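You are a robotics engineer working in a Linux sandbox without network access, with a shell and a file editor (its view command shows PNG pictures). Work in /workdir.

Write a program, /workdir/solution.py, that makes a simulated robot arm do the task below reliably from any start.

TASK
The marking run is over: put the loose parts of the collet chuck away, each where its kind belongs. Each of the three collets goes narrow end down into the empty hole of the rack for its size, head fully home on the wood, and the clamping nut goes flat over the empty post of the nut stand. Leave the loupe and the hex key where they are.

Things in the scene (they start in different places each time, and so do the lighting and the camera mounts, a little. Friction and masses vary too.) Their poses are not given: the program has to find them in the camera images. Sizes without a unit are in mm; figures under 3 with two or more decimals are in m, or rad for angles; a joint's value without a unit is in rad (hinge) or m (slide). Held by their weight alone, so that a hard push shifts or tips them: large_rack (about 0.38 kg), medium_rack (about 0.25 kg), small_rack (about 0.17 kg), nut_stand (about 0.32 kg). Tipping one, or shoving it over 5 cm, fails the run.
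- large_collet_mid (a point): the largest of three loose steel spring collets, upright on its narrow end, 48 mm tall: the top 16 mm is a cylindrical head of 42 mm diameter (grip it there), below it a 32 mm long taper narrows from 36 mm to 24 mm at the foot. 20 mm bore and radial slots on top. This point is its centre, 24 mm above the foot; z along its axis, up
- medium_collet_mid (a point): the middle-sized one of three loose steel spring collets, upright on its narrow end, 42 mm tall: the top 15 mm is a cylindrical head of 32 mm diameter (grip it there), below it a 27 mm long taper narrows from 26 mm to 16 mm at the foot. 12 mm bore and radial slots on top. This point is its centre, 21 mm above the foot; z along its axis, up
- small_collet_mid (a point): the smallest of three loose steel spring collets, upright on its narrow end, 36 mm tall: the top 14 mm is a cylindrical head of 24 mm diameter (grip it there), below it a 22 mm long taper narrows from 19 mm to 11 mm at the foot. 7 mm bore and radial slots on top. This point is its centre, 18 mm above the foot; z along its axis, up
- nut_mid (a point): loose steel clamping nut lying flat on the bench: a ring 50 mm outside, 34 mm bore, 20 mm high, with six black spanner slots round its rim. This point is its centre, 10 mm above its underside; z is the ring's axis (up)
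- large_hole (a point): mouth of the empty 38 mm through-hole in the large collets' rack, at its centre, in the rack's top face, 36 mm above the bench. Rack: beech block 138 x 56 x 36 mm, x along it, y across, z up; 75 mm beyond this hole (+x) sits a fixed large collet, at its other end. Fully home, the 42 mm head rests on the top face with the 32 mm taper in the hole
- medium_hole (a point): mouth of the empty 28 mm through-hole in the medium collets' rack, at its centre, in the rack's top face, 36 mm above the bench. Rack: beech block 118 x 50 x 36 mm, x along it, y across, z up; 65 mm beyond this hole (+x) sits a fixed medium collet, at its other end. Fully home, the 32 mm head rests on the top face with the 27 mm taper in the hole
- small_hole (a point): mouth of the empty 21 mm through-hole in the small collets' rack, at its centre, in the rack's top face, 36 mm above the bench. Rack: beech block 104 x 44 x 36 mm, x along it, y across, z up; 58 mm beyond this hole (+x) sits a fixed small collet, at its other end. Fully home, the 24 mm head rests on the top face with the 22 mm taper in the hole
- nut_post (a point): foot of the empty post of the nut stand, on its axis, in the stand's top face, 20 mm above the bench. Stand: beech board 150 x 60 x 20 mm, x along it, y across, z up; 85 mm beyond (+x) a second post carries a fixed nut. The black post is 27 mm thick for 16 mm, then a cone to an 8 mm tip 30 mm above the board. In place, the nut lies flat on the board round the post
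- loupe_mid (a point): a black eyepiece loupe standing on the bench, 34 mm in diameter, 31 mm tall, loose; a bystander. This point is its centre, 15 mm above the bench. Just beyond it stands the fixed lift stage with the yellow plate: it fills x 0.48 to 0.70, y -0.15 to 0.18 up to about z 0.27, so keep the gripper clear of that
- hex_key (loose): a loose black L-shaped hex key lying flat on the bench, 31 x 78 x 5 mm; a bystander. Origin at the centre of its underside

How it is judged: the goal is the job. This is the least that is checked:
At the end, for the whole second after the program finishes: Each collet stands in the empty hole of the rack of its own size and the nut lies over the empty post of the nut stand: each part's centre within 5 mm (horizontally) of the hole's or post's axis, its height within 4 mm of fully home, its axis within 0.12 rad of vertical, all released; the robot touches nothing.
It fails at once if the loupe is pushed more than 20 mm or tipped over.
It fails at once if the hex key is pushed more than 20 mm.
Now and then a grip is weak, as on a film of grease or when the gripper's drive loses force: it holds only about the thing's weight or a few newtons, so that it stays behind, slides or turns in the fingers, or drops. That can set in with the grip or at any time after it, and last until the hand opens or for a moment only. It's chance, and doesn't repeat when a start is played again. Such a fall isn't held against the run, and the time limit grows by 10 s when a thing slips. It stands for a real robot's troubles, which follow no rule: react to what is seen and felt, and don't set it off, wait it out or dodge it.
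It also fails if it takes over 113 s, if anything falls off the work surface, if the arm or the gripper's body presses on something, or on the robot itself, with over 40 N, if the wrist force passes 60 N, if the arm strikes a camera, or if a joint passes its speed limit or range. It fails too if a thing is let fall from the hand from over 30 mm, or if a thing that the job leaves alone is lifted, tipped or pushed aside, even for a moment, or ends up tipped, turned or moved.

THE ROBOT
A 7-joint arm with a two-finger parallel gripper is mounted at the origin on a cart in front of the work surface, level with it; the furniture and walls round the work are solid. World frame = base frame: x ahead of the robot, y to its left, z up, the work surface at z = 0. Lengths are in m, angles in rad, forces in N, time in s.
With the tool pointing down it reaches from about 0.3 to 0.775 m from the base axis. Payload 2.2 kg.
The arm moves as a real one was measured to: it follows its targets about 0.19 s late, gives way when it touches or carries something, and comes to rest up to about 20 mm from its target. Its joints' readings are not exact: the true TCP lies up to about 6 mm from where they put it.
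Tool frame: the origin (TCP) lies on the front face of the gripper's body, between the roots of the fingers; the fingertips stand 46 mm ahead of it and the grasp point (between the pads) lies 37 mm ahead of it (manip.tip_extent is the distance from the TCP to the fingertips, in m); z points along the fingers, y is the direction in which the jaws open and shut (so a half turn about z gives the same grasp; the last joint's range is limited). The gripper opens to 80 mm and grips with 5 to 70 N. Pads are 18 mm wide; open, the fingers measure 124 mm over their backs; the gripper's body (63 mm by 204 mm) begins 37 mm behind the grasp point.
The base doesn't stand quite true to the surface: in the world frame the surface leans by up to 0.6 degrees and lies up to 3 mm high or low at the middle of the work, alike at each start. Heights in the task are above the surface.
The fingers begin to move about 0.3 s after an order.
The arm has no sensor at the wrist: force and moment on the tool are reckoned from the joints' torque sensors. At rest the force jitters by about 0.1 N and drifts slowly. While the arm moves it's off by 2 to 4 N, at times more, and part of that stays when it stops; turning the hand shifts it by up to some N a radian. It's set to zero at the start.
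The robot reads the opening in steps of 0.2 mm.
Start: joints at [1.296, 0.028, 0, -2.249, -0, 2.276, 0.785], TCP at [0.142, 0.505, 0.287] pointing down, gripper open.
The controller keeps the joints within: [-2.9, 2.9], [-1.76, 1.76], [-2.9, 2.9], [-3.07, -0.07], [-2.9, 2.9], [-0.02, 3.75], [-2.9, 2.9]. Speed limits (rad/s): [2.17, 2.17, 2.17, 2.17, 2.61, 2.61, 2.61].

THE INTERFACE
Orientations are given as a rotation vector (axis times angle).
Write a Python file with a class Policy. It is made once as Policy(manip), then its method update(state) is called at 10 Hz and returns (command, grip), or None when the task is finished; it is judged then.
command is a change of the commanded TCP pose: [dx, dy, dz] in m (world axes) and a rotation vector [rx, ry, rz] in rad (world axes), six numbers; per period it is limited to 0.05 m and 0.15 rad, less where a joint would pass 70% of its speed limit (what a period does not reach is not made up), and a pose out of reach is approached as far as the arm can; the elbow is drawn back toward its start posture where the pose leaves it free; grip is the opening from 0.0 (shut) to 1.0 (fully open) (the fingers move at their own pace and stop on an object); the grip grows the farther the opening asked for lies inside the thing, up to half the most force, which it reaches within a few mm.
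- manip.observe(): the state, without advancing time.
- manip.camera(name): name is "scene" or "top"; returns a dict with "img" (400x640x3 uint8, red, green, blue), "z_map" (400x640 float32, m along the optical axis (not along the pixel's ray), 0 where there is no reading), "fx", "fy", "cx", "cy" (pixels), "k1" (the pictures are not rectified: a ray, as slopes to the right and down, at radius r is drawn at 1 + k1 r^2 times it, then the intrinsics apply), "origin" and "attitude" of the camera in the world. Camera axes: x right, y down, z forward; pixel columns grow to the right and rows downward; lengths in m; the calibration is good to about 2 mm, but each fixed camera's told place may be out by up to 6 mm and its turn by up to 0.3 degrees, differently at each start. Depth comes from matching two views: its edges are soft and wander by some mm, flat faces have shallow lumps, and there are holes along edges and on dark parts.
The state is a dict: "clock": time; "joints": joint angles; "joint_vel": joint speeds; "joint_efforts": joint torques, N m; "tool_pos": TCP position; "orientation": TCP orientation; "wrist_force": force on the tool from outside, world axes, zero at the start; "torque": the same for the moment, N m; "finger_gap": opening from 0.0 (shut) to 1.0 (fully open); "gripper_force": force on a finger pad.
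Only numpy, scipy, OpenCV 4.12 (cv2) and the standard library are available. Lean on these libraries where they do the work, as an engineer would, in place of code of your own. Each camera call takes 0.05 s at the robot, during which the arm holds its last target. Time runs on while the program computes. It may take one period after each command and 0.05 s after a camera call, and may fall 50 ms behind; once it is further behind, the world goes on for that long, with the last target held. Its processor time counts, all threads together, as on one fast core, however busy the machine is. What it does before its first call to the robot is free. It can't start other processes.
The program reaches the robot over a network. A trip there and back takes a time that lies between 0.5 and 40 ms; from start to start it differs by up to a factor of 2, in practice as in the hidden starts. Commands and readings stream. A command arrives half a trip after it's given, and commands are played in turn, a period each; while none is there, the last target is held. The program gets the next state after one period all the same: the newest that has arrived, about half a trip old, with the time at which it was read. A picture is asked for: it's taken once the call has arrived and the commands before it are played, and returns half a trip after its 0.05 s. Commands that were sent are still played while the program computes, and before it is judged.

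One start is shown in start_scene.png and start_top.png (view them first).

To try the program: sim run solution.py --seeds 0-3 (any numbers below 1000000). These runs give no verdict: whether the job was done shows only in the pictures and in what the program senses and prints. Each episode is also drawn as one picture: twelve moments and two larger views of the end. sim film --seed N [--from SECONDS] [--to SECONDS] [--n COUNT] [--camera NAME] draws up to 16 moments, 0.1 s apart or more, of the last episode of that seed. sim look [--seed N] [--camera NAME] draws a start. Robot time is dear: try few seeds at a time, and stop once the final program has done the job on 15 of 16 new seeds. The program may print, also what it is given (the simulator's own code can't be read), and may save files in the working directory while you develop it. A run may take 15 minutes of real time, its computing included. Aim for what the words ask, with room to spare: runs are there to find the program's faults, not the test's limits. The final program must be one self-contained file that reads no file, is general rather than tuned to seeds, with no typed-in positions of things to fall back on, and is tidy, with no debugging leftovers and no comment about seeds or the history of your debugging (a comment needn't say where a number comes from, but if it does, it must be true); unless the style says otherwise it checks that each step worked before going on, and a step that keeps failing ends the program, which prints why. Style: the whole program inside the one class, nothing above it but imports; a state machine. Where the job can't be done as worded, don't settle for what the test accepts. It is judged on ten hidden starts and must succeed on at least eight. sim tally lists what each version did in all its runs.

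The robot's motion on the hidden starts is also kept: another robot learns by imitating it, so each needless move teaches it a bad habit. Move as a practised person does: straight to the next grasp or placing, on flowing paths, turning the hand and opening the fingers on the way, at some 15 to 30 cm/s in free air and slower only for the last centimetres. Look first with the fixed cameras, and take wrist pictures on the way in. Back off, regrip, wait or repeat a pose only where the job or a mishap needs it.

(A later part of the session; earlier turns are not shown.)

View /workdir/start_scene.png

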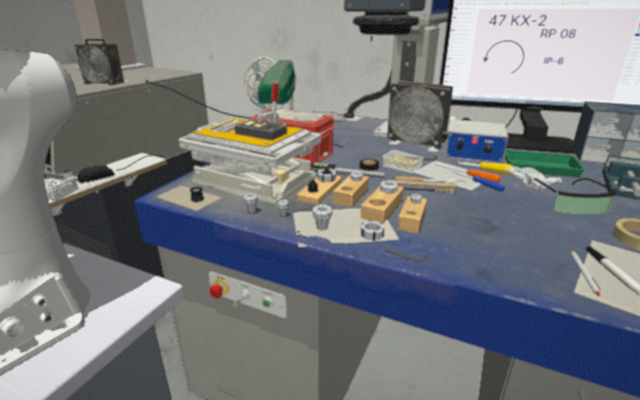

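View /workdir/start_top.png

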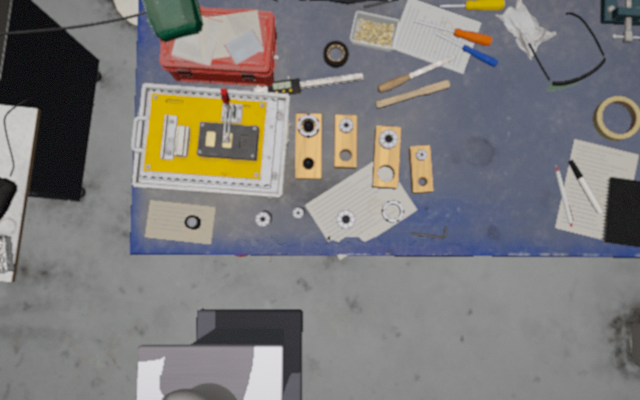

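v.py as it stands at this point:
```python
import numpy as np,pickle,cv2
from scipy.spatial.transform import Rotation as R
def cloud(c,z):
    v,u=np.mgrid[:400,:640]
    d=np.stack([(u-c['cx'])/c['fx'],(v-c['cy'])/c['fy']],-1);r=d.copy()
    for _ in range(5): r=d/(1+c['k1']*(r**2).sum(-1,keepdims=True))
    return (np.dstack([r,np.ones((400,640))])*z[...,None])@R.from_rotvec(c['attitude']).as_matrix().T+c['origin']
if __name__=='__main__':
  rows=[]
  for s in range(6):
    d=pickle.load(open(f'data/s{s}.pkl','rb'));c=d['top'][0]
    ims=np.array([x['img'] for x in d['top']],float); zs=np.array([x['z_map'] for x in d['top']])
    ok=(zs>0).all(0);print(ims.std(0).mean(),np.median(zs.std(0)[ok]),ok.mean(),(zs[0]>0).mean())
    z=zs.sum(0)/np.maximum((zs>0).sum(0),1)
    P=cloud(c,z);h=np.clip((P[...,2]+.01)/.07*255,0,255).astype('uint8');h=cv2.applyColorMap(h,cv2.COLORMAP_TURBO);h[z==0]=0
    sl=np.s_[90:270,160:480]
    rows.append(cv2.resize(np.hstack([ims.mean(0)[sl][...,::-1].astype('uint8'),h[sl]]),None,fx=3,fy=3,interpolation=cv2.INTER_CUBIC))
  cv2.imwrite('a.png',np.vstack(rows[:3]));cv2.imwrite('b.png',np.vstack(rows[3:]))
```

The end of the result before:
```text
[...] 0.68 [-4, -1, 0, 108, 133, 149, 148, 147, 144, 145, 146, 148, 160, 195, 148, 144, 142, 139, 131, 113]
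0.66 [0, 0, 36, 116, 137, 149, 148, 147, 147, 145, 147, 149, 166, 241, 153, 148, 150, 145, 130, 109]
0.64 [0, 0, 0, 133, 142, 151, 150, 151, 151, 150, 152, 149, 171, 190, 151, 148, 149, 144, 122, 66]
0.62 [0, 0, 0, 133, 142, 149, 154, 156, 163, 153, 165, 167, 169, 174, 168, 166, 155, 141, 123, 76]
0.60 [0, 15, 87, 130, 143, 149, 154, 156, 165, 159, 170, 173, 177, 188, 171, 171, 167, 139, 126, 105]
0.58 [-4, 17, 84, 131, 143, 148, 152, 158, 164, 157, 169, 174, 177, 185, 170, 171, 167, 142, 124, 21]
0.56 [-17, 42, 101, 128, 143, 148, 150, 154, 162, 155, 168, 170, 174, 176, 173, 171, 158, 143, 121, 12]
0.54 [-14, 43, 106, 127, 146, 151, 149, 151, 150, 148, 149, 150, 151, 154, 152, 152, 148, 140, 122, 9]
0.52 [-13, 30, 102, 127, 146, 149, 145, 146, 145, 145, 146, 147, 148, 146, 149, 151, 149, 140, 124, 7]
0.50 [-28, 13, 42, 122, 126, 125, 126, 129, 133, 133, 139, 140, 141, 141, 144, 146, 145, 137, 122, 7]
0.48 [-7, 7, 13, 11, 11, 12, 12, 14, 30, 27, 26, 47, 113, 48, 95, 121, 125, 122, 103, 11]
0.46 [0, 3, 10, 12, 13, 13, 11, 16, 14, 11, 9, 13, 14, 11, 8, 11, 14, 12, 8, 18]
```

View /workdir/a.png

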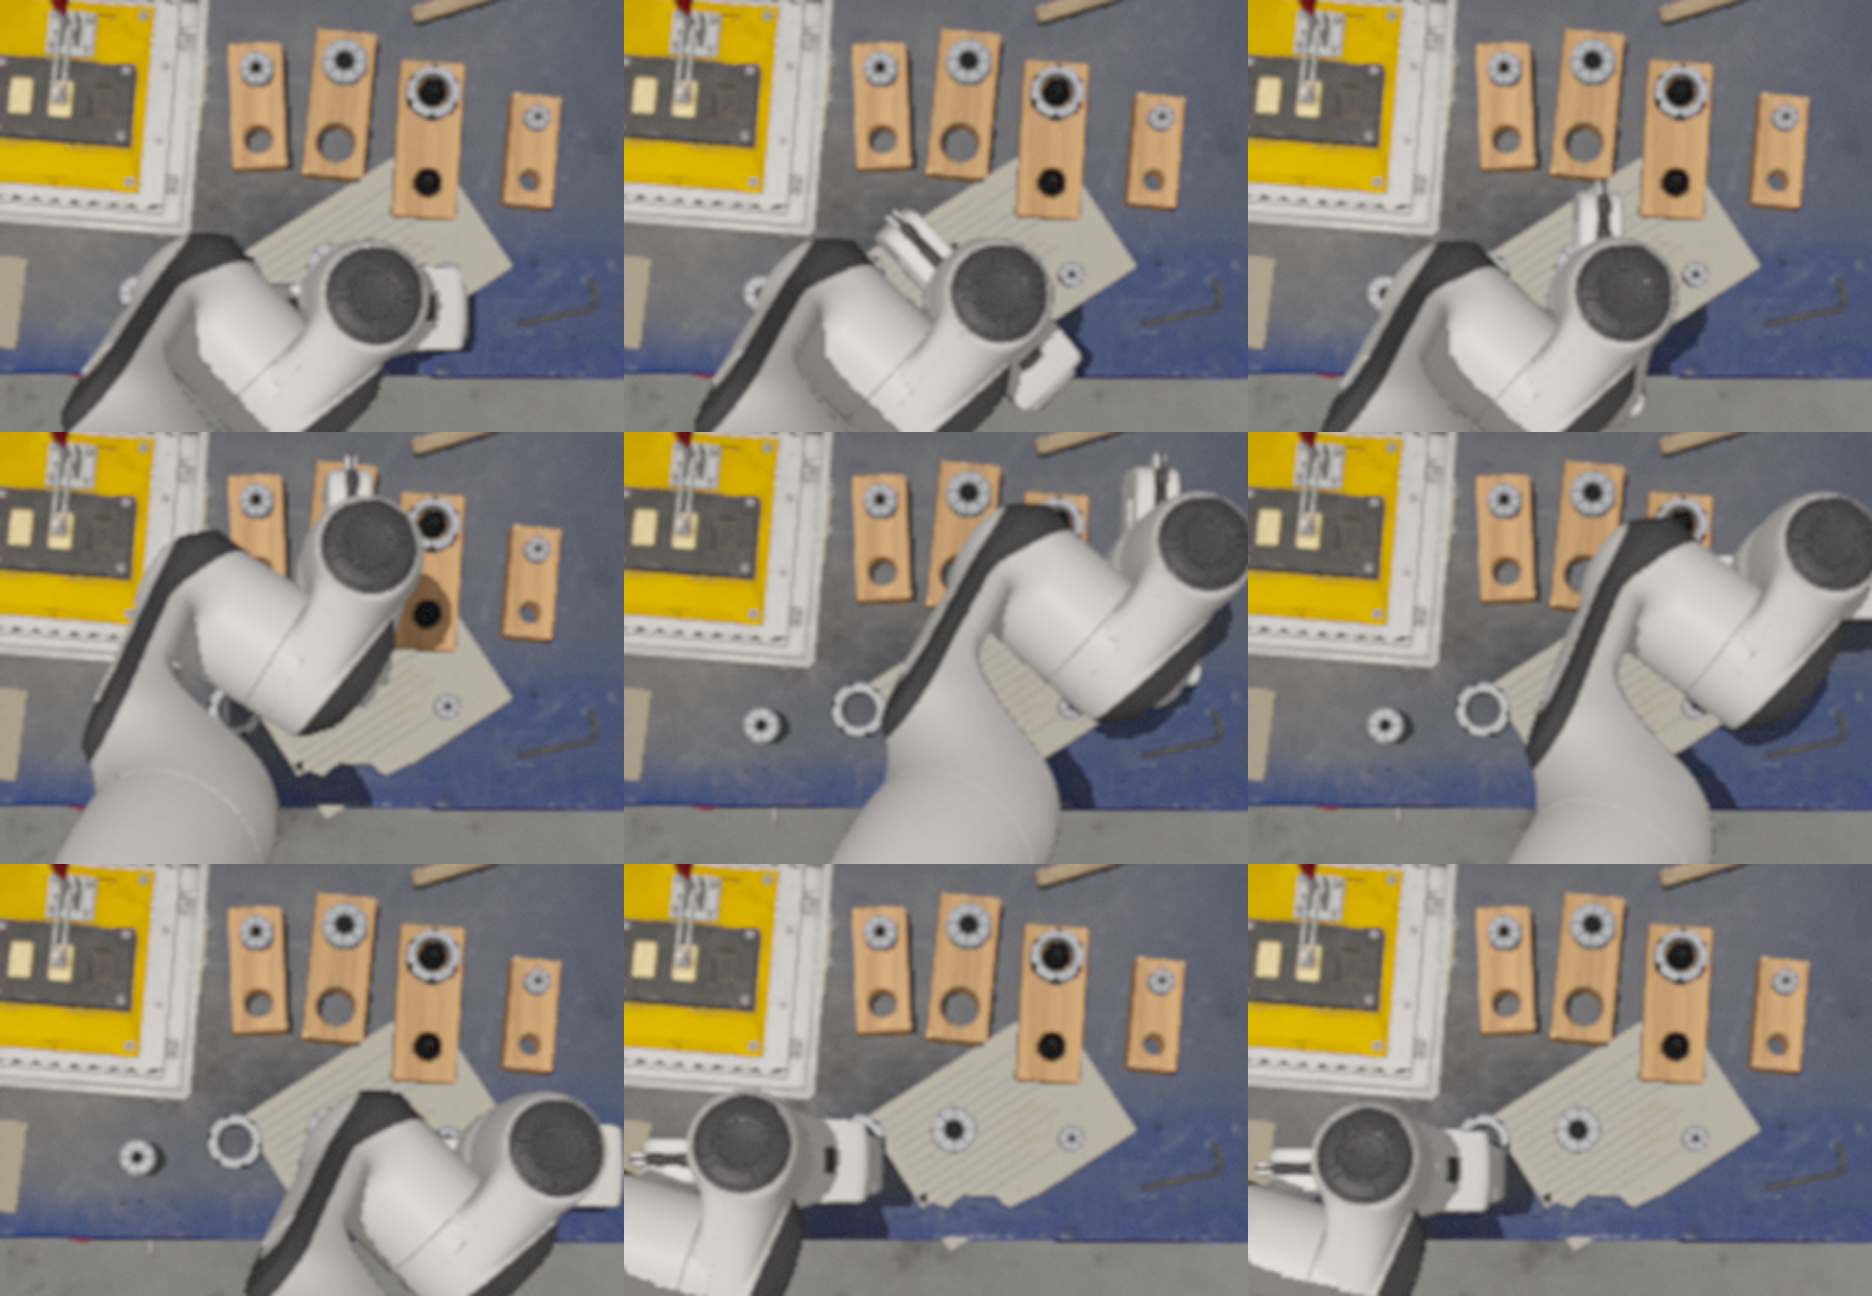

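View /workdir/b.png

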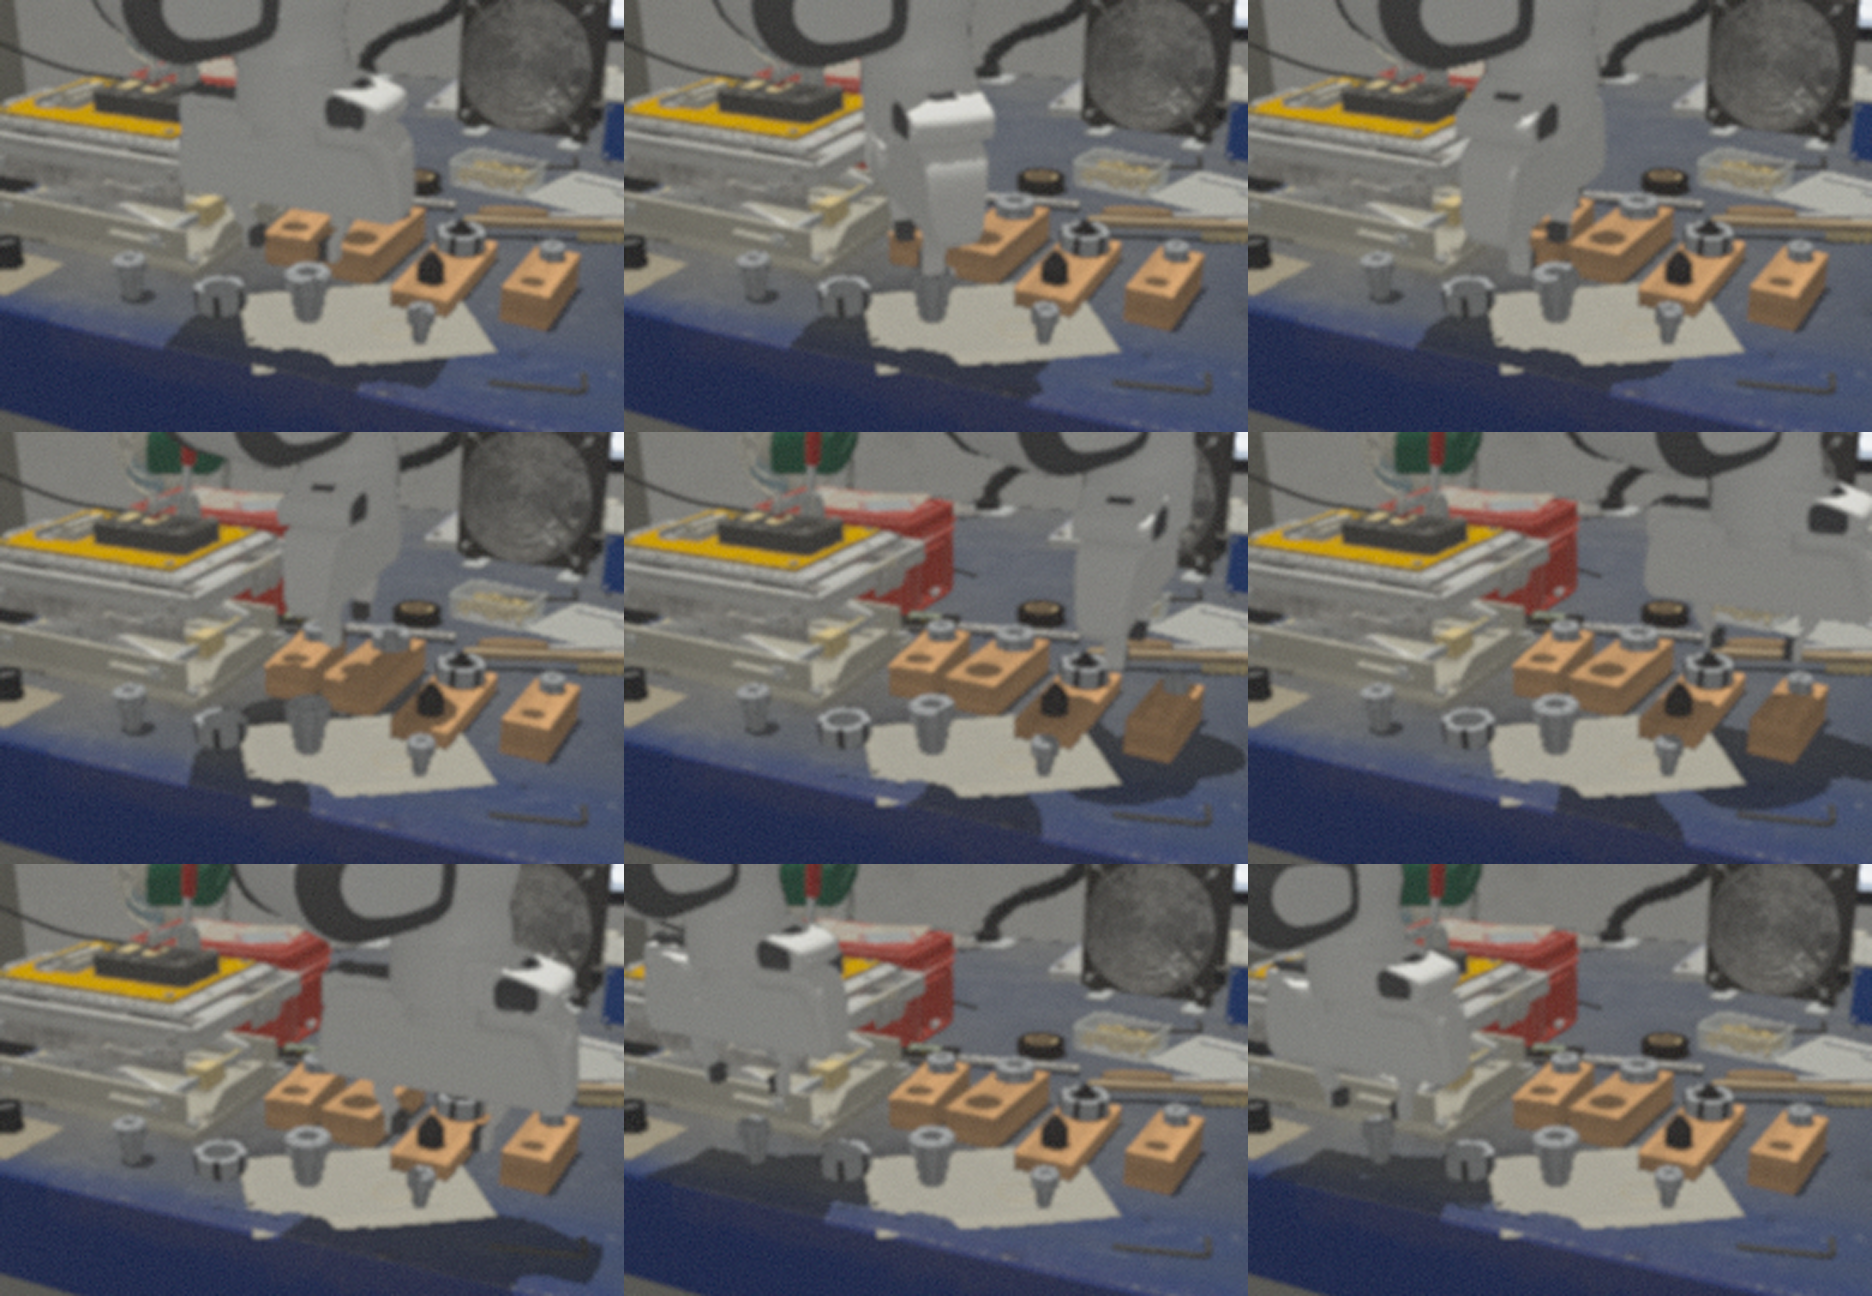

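```bash
cd /workdir; cat > t2.py <<'E'
from v import *
from scipy import ndimage as ni, optimize as op
np.set_printoptions(precision=2,suppress=True,linewidth=200)
def proj(c,P):
    q=(P-c['origin'])@R.from_rotvec(c['attitude']).as_matrix();r=q[...,:2]/q[...,2:]
    return r*(1+c['k1']*(r*r).sum(-1,keepdims=True))*[c['fx'],c['fy']]+[c['cx'],c['cy']]
def samp(c,im,P):
    u=proj(c,P);return ni.map_coordinates(im,[u[...,1],u[...,0]],order=1)
def cap(c,st,L):
    M=R.from_rotvec(st['orientation']).as_matrix();p=st['tool_pos']-L*M[:,2];p0=p.copy()
    g=c['img'].mean(2)
    a=np.linspace(0,2*np.pi,90,endpoint=False);D=np.c_[np.cos(a),np.sin(a),0*a]
    for lo,hi in((.015,.055),(.028,.042)):
        r=np.arange(lo,hi,.00025)
        pr=samp(c,g,p+D[:,None]*r[:,None]);gr=ni.gaussian_filter1d(pr,4,order=1,axis=1)
        e=p+D*r[gr.argmax(1)][:,None]
        f=op.least_squares(lambda x:np.linalg.norm(e[:,:2]-x[:2],axis=1)-x[2],[*p[:2],.035],loss='cauchy',f_scale=.0005)
        p[:2]=f.x[:2]
    P=cloud(c,c['z_map']);m=(np.linalg.norm(P[...,:2]-p[:2],axis=2)<.022)&(P[...,2]>.2)&(c['z_map']>0)
    b=(abs(P[...,2])<.025)&(P[...,0]>.38)&(P[...,1]<0)&(P[...,1]>-.6)&(P[...,0]<.7)
    return np.r_[(p-p0)[:2],f.x[2],np.median(abs(f.fun)),np.median(P[m][:,2])-st['tool_pos'][2],np.median(P[b][:,2])]*1e3
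def fk(q):
    a=[0,0,0,.0825,-.0825,0,.088];d=[.333,0,.316,0,.384,0,0];al=np.array([0,-1,1,1,-1,1,1])*np.pi/2
    T=np.eye(4);Z=[];O=[]
    for i in range(7):
        A=np.eye(4);A[:3,:3]=R.from_euler('XZ',[al[i],q[i]]).as_matrix();A[:3,3]=[a[i],-np.sin(al[i])*d[i],np.cos(al[i])*d[i]]
        T=T@A;Z.append(T[:3,2]);O.append(T[:3,3])
    p=T[:3,3]+T[:3,2]*.173
    return p,np.vstack([np.cross(Z,p-np.array(O)).T,np.array(Z).T])
if __name__=='__main__':
  for f in('359761','359508'):
    log,pics=pickle.load(open(f'data/e1_{f}.pkl','rb'))
    for L in(.22,.25):
        print(L)
        for p in pics[2:]: print(p['c'],cap(p['top'],p['st'],L))
  for c,st in log[::5]:
    e=((R.from_euler('z',c[3])*R.from_euler('x',np.pi))*R.from_rotvec(st['orientation']).inv()).as_rotvec()
    p,J=fk(st['joints'])
    print('%.1f'%st['clock'],(p-st['tool_pos'])*1e3,np.linalg.pinv(J)@np.r_[c[:3]-st['tool_pos'],e]*1e3,st['joint_vel'],st['joints'][[0,2,4]])
E
python3 t2.py
```

```text
0.22
[ 0.41 -0.3   0.14  0.  ] [  2.75  -2.57  33.93   0.27 252.8    6.04]
[ 0.41 -0.3   0.14 -0.8 ] [  3.01  -2.8   34.02   0.24 252.11   6.07]
[ 0.41 -0.3   0.14 -1.57] [  3.09  -2.77  33.91   0.17 252.05   5.84]
[ 0.54 -0.3   0.14 -1.57] [  5.73  -2.82  33.56   0.36 250.49   5.51]
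[ 0.54 -0.45  0.14 -1.57] [  5.32  -5.84  32.99   0.6  249.4    6.5 ]
[ 0.54 -0.45  0.14  0.  ] [  5.3   -6.72  33.28   0.55 249.99   6.48]
[ 0.41 -0.42  0.14  0.  ] [  2.73  -5.66  33.52   0.47 250.08   6.7 ]
[ 0.41 -0.12  0.14  0.  ] [  4.52   1.56  34.08   0.18 252.36   6.17]
[ 0.41 -0.12  0.11  0.  ] [  4.23   1.82  34.16   0.26 254.04   5.85]
0.25
[ 0.41 -0.3   0.14  0.  ] [  0.94   0.28  32.93   0.25 253.45   6.04]
[ 0.41 -0.3   0.14 -0.8 ] [  1.05   0.12  32.97   0.25 252.73   6.07]
[ 0.41 -0.3   0.14 -1.57] [  1.08   0.19  32.91   0.17 252.6    5.84]
[ 0.54 -0.3   0.14 -1.57] [  0.73  -0.52  32.55   0.34 251.18   5.51]
[ 0.54 -0.45  0.14 -1.57] [  0.02   0.77  31.98   0.57 250.92   6.5 ]
[ 0.54 -0.45  0.14  0.  ] [  0.09  -0.07  32.27   0.53 251.4    6.48]
[ 0.41 -0.42  0.14  0.  ] [  0.49   0.8   32.56   0.44 251.22   6.7 ]
[ 0.41 -0.12  0.14  0.  ] [  2.08  -1.07  33.06   0.22 252.86   6.17]
[ 0.41 -0.12  0.11  0.  ] [  2.24  -0.95  33.16   0.26 254.11   5.85]
0.22
[ 0.41 -0.3   0.14  0.  ] [ -4.65   3.63  33.78   0.32 240.53  -7.01]
[ 0.41 -0.3   0.14 -0.8 ] [ -4.52   3.51  33.75   0.25 241.31  -6.85]
[ 0.41 -0.3   0.14 -1.57] [ -4.45   3.47  33.74   0.25 241.51  -6.74]
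[ 0.54 -0.3   0.14 -1.57] [ -2.15   3.75  33.33   0.34 238.01  -7.65]
[ 0.54 -0.45  0.14 -1.57] [ -2.32   1.31  32.79   0.49 238.36  -7.07]
[ 0.54 -0.45  0.14  0.  ] [ -2.13   0.7   32.96   0.57 240.07  -6.94]
[ 0.41 -0.42  0.14  0.  ] [ -4.3    1.16  33.25   0.5  238.2   -6.44]
[ 0.41 -0.12  0.14  0.  ] [ -3.56   7.09  34.03   0.21 241.14  -7.42]
[ 0.41 -0.12  0.11  0.  ] [ -3.97   7.28  33.96   0.24 242.06  -6.92]
0.25
[ 0.41 -0.3   0.14  0.  ] [ -6.26   6.    32.75   0.3  241.1   -7.01]
[ 0.41 -0.3   0.14 -0.8 ] [ -6.24   5.92  32.75   0.25 241.74  -6.85]
[ 0.41 -0.3   0.14 -1.57] [ -6.25   5.93  32.73   0.26 242.09  -6.74]
[ 0.54 -0.3   0.14 -1.57] [ -6.94   5.53  32.34   0.35 239.12  -7.65]
[ 0.54 -0.45  0.14 -1.57] [ -7.37   7.43  31.8    0.51 239.9   -7.07]
[ 0.54 -0.45  0.14  0.  ] [ -7.22   6.97  31.98   0.54 241.23  -6.94]
[ 0.41 -0.42  0.14  0.  ] [ -6.36   7.19  32.27   0.51 239.73  -6.44]
[ 0.41 -0.12  0.14  0.  ] [ -5.71   3.96  33.     0.21 241.29  -7.42]
[ 0.41 -0.12  0.11  0.  ] [ -5.7    4.03  32.97   0.25 242.37  -6.92]
0.0 [ 0. -0.  0.] [-0.11 -1.46 -0.11 -2.68 -0.    4.64 -0.03] [-0. -0.  0.  0.  0.  0.  0.] [1.3 0.  0. ]
0.8 [0. 0. 0.] [-18.85 -49.81 -18.6  -56.75   0.62  10.83  -5.36] [ 0.    0.   -0.03 -0.01  0.   -0.   -0.  ] [ 1.3 -0.  -0. ]
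1.3 [ 0. -0.  0.] [ -61.42 -176.47  -61.36 -188.59  -15.62   31.58  -21.19] [-0.16 -0.28 -0.14 -0.29  0.   -0.   -0.  ] [ 1.26 -0.05  0.  ]
1.8 [ 0. -0.  0.] [-126.75 -215.9  -106.37 -220.67  -76.48   31.56  -30.47] [-0.43 -0.44 -0.28 -0.43 -0.18  0.   -0.11] [ 1.12 -0.15 -0.04]
2.3 [ 0. -0.  0.] [-193.87 -101.55 -145.54 -127.02 -120.03   63.42  -60.39] [-0.71 -0.19 -0.37 -0.22 -0.26  0.05 -0.27] [ 0.83 -0.32 -0.17]
2.8 [ 0. -0.  0.] [-122.87  142.8  -173.42   28.55  -40.75  125.11 -104.66] [-0.57  0.32 -0.39  0.01  0.    0.39 -0.39] [ 0.49 -0.52 -0.24]
3.3 [-0. -0.  0.] [ -24.77  242.84 -104.48  112.75  203.61   86.23 -202.31] [-0.38  0.7  -0.07  0.33  0.76  0.24 -0.66] [ 0.28 -0.66 -0.04]
3.8 [ 0. -0.  0.] [ -77.32  117.87   36.53   81.66  124.45   14.11 -106.27] [-0.46  0.38  0.26  0.27  0.24  0.03 -0.18] [ 0.06 -0.6   0.23]
4.3 [-0. -0.  0.] [-22.54  20.02  18.71  20.92  31.75   9.44 -37.87] [-0.21  0.04  0.18  0.05 -0.    0.01 -0.  ] [-0.11 -0.49  0.27]
4.8 [-0. -0.  0.] [-4.18  7.95  0.96 11.27  0.82  7.64 -8.58] [-0.15 -0.    0.14  0.01 -0.07  0.01  0.  ] [-0.19 -0.41  0.25]
5.3 [-0. -0.  0.] [ 4.17  0.09 -4.75  6.37 -3.2   6.56 14.83] [-0.13 -0.    0.12  0.01 -0.07  0.01  0.04] [-0.26 -0.35  0.22]
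6.0 [-0. -0.  0.] [ 32.49  -3.27 -31.54   2.9   13.54   4.5  162.56] [-0.06 -0.    0.06  0.   -0.04  0.    0.17] [-0.32 -0.29  0.19]
6.5 [-0. -0.  0.] [ 65.1   -0.99 -61.91   2.76  35.04   2.73 336.23] [-0.   -0.   -0.    0.    0.   -0.    1.15] [-0.32 -0.29  0.19]
7.0 [-0. -0.  0.] [ 11.94  -5.86 -10.22   1.7   -1.56   5.46  46.08] [ 0.    0.    0.   -0.    0.   -0.    0.24] [-0.32 -0.29  0.19]
7.5 [-0. -0.  0.] [ 4.51 -7.95 -5.94  1.22 -3.75  5.55 16.01] [-0.09 -0.    0.09  0.   -0.05  0.01  0.04] [-0.34 -0.27  0.17]
8.0 [-0. -0.  0.] [  5.33 -11.46  -5.92  -1.01  -4.45   5.19  16.64] [-0.08 -0.    0.08  0.   -0.05  0.    0.03] [-0.38 -0.23  0.15]
8.6 [-0. -0.  0.] [ 45.72 -11.07 -43.71  -2.09  21.67   3.49 232.12] [-0.01 -0.    0.01 -0.   -0.    0.    0.34] [-0.42 -0.2   0.13]
9.1 [-0. -0.  0.] [ 53.63 -10.36 -49.58  -1.99  28.25   2.9  272.84] [ 0.04  0.   -0.06 -0.    0.   -0.    1.07] [-0.41 -0.21  0.13]
9.6 [-0. -0.  0.] [  7.1  -12.64  -5.01  -2.52   2.71   4.33  28.9 ] [-0.   0.  -0.   0.   0.  -0.   0.1] [-0.4  -0.22  0.13]
10.1 [-0. -0.  0.] [  4.47 -13.25  -5.35  -2.68  -2.69   4.73  15.9 ] [-0.05  0.    0.06  0.   -0.01 -0.    0.02] [-0.41 -0.21  0.13]
10.6 [-0. -0.  0.] [  5.96 -14.06  -5.67  -1.4   -4.63   5.03  17.71] [-0.06  0.    0.06  0.   -0.03  0.    0.02] [-0.44 -0.18  0.12]
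11.3 [-0. -0.  0.] [ 40.05  92.87  15.1  163.77  -2.42 -67.96  76.9 ] [-0.    0.03  0.1   0.16 -0.03 -0.    0.13] [-0.46 -0.15  0.1 ]
11.8 [-0. -0.  0.] [ 29.49  92.91  -2.27 150.6  -13.57 -74.87  57.83] [ 0.07  0.35  0.07  0.56 -0.03 -0.22  0.17] [-0.45 -0.08  0.08]
12.3 [-0. -0.  0.] [  9.47   9.17  -7.97  27.39  -7.46 -32.06  23.06] [-0.    0.01 -0.    0.02 -0.02 -0.01  0.01] [-0.44 -0.07  0.07]
12.8 [-0. -0.  0.] [  5.4    8.62  -5.72  25.73  -3.09 -30.69  17.93] [ 0.    0.    0.01 -0.   -0.01  0.    0.01] [-0.44 -0.07  0.06]
13.5 [-0. -0.  0.] [ -3.7   14.38  -5.7   36.25   0.14 -35.17   6.96] [-0.01 -0.    0.   -0.   -0.   -0.    0.  ] [-0.44 -0.06  0.06]
14.0 [ 0. -0.  0.] [ -97.25  105.67   -7.4   188.32   16.37  -96.56 -121.2 ] [-0.23  0.17  0.    0.32 -0.02 -0.16 -0.1 ] [-0.48 -0.06  0.05]
14.5 [-0. -0. -0.] [-30.38  65.17   7.18 116.94   4.4  -64.45 -46.97] [-0.18  0.28  0.    0.47 -0.   -0.2  -0.16] [-0.62 -0.06  0.05]
15.0 [ 0.  0. -0.] [ -9.67  11.9    7.19  33.15   0.73 -33.43 -24.76] [-0.    0.    0.01  0.01  0.   -0.01  0.  ] [-0.64 -0.06  0.05]
15.5 [-0.  0.  0.] [-10.16  11.79   6.59  31.81   1.57 -32.26 -23.25] [-0.01  0.    0.01  0.   -0.01 -0.   -0.  ] [-0.64 -0.06  0.04]
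16.1 [-0. -0.  0.] [-14.24  11.45  11.94  31.55  -3.81 -31.92 -49.42] [-0.   -0.    0.01  0.   -0.01 -0.    0.  ] [-0.65 -0.05  0.04]
16.6 [ 0. -0. -0.] [ -58.08    9.98   62.34   29.92  -44.1   -29.48 -285.05] [-0.09  0.    0.11  0.   -0.11  0.   -0.55] [-0.67 -0.02  0.01]
17.1 [-0.  0.  0.] [ -79.78   14.2    89.83   30.48  -67.54  -31.59 -416.64] [-0.17  0.01  0.2   0.   -0.18 -0.01 -1.17] [-0.74  0.06 -0.07]
17.6 [-0. -0. -0.] [ -49.55   16.33   56.82   31.62  -41.75  -34.85 -267.16] [-0.09  0.01  0.11  0.   -0.09 -0.01 -0.98] [-0.81  0.14 -0.14]
18.1 [ 0.  0. -0.] [ -9.93  12.47  10.59  30.57  -3.86 -33.   -50.99] [-0.   -0.    0.    0.   -0.    0.   -0.21] [-0.83  0.16 -0.15]
18.6 [-0. -0.  0.] [ -4.22  11.72   6.43  30.24   2.96 -32.46 -21.9 ] [ 0.02 -0.   -0.04  0.    0.01 -0.   -0.03] [-0.83  0.16 -0.15]
19.1 [ 0. -0. -0.] [ -5.04   9.23   7.23  27.55   3.93 -30.49 -20.89] [ 0.05 -0.   -0.06  0.    0.05  0.   -0.03] [-0.8   0.13 -0.13]
19.8 [0. 0. 0.] [ -28.96  -65.45    7.61 -106.49    5.94   30.37  -35.51] [ 0.02 -0.   -0.04  0.    0.04  0.   -0.03] [-0.78  0.1  -0.11]
20.3 [-0.  0.  0.] [ -63.79 -195.45    8.92 -318.87   14.35  133.07  -65.43] [-0.12 -0.4  -0.06 -0.73  0.05  0.32 -0.17] [-0.79  0.07 -0.08]
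20.8 [-0. -0.  0.] [-17.06 -43.36  12.19 -55.12  13.55  27.07 -29.69] [ 0.   -0.14 -0.02 -0.21  0.02  0.07 -0.03] [-0.84  0.05 -0.06]
21.3 [-0. -0.  0.] [-13.88 -28.86   9.69 -32.1   10.41  18.01 -26.21] [ 0.    0.   -0.   -0.    0.01  0.   -0.01] [-0.84  0.05 -0.05]
21.8 [-0. -0.  0.] [-10.85 -28.93   8.78 -32.08   7.89  17.84 -22.71] [ 0.    0.   -0.   -0.    0.01  0.   -0.01] [-0.84  0.04 -0.05]
22.5 [-0. -0.  0.] [  17.99  -76.76   14.13 -114.4     2.83   51.93   17.78] [ 0.04 -0.03 -0.   -0.07  0.01  0.04  0.  ] [-0.84  0.04 -0.04]
23.0 [-0. -0.  0.] [  89.77 -166.4    24.73 -257.86   -2.88  108.03  139.62] [ 0.3  -0.28  0.01 -0.5   0.    0.21  0.31] [-0.76  0.04 -0.04]
23.5 [-0. -0.  0.] [  88.61 -115.87   34.52 -162.23   -6.99   67.89  151.78] [ 0.36 -0.29  0.13 -0.45  0.    0.16  0.5 ] [-0.58  0.09 -0.04]
24.0 [-0. -0.  0.] [ 18.08 -38.73   5.79 -40.68  -3.53  22.65  46.84] [ 0.15 -0.08  0.01 -0.11  0.    0.03  0.17] [-0.45  0.13 -0.04]
24.5 [ 0. -0. -0.] [  5.42 -27.46  -0.95 -25.35  -1.67  17.44  25.84] [ 0.02  0.   -0.02 -0.   -0.    0.   -0.  ] [-0.43  0.13 -0.04]
25.0 [-0. -0.  0.] [  4.15 -27.72   0.4  -25.37   3.3   17.18  22.28] [ 0.04 -0.   -0.04  0.    0.    0.    0.  ] [-0.41  0.11 -0.04]
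25.6 [-0. -0. -0.] [  3.71 -13.06   0.16 -24.27   4.13  30.52  21.7 ] [ 0.02  0.   -0.02  0.    0.    0.   -0.  ] [-0.39  0.09 -0.04]
26.1 [-0. -0. -0.] [ 7.21 51.73 -5.76 -3.77 -9.23 65.79 31.53] [ 0.04  0.1  -0.04 -0.03 -0.    0.14  0.  ] [-0.37  0.08 -0.04]
26.6 [-0. -0.  0.] [ 8.16  6.28 -4.23 -0.21 -2.27 19.67 25.96] [ 0.02  0.01 -0.02 -0.   -0.    0.01  0.  ] [-0.36  0.06 -0.04]
27.1 [-0. -0.  0.] [ 6.27  5.89 -2.19 -0.21  2.02 18.62 22.87] [ 0.02  0.   -0.02  0.   -0.   -0.    0.  ] [-0.35  0.05 -0.04]
27.6 [-0. -0.  0.] [ 2.58  4.59 -1.09 -2.39  5.98 19.48 17.14] [ 0.01 -0.   -0.01  0.    0.    0.    0.  ] [-0.34  0.05 -0.04]
28.3 [-0. -0.  0.] [ 3.07  4.53  1.04 -2.41  6.87 19.47 14.98] [ 0.01 -0.   -0.01 -0.    0.01  0.   -0.  ] [-0.34  0.04 -0.03]
28.8 [-0. -0.  0.] [ 1.3   3.26  1.8  -4.56  7.48 20.43  9.95] [ 0.   -0.   -0.01 -0.    0.    0.   -0.  ] [-0.33  0.03 -0.03]
29.3 [-0. -0.  0.] [-0.66  2.    2.15 -6.72  7.98 21.37  5.19] [ 0.    0.   -0.01 -0.    0.    0.   -0.  ] [-0.33  0.03 -0.03]
29.8 [-0. -0. -0.] [-2.54  0.75  2.35 -8.86  8.41 22.31  0.81] [ 0.   -0.   -0.01  0.    0.    0.    0.  ] [-0.33  0.03 -0.03]
30.3 [-0. -0.  0.] [ -3.92  -0.48   3.03 -10.99   8.94  23.24  -3.21] [ 0.01 -0.   -0.   -0.    0.   -0.   -0.  ] [-0.33  0.02 -0.03]
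30.8 [-0. -0.  0.] [ -5.12  -1.72   3.79 -13.09   9.42  24.14  -7.06] [ 0. -0. -0. -0.  0.  0.  0.] [-0.33  0.02 -0.03]
31.3 [-0. -0.  0.] [ -4.28  -1.71   5.17 -12.29   9.65  24.01  -7.69] [-0. -0. -0. -0.  0.  0.  0.] [-0.32  0.02 -0.03]
```

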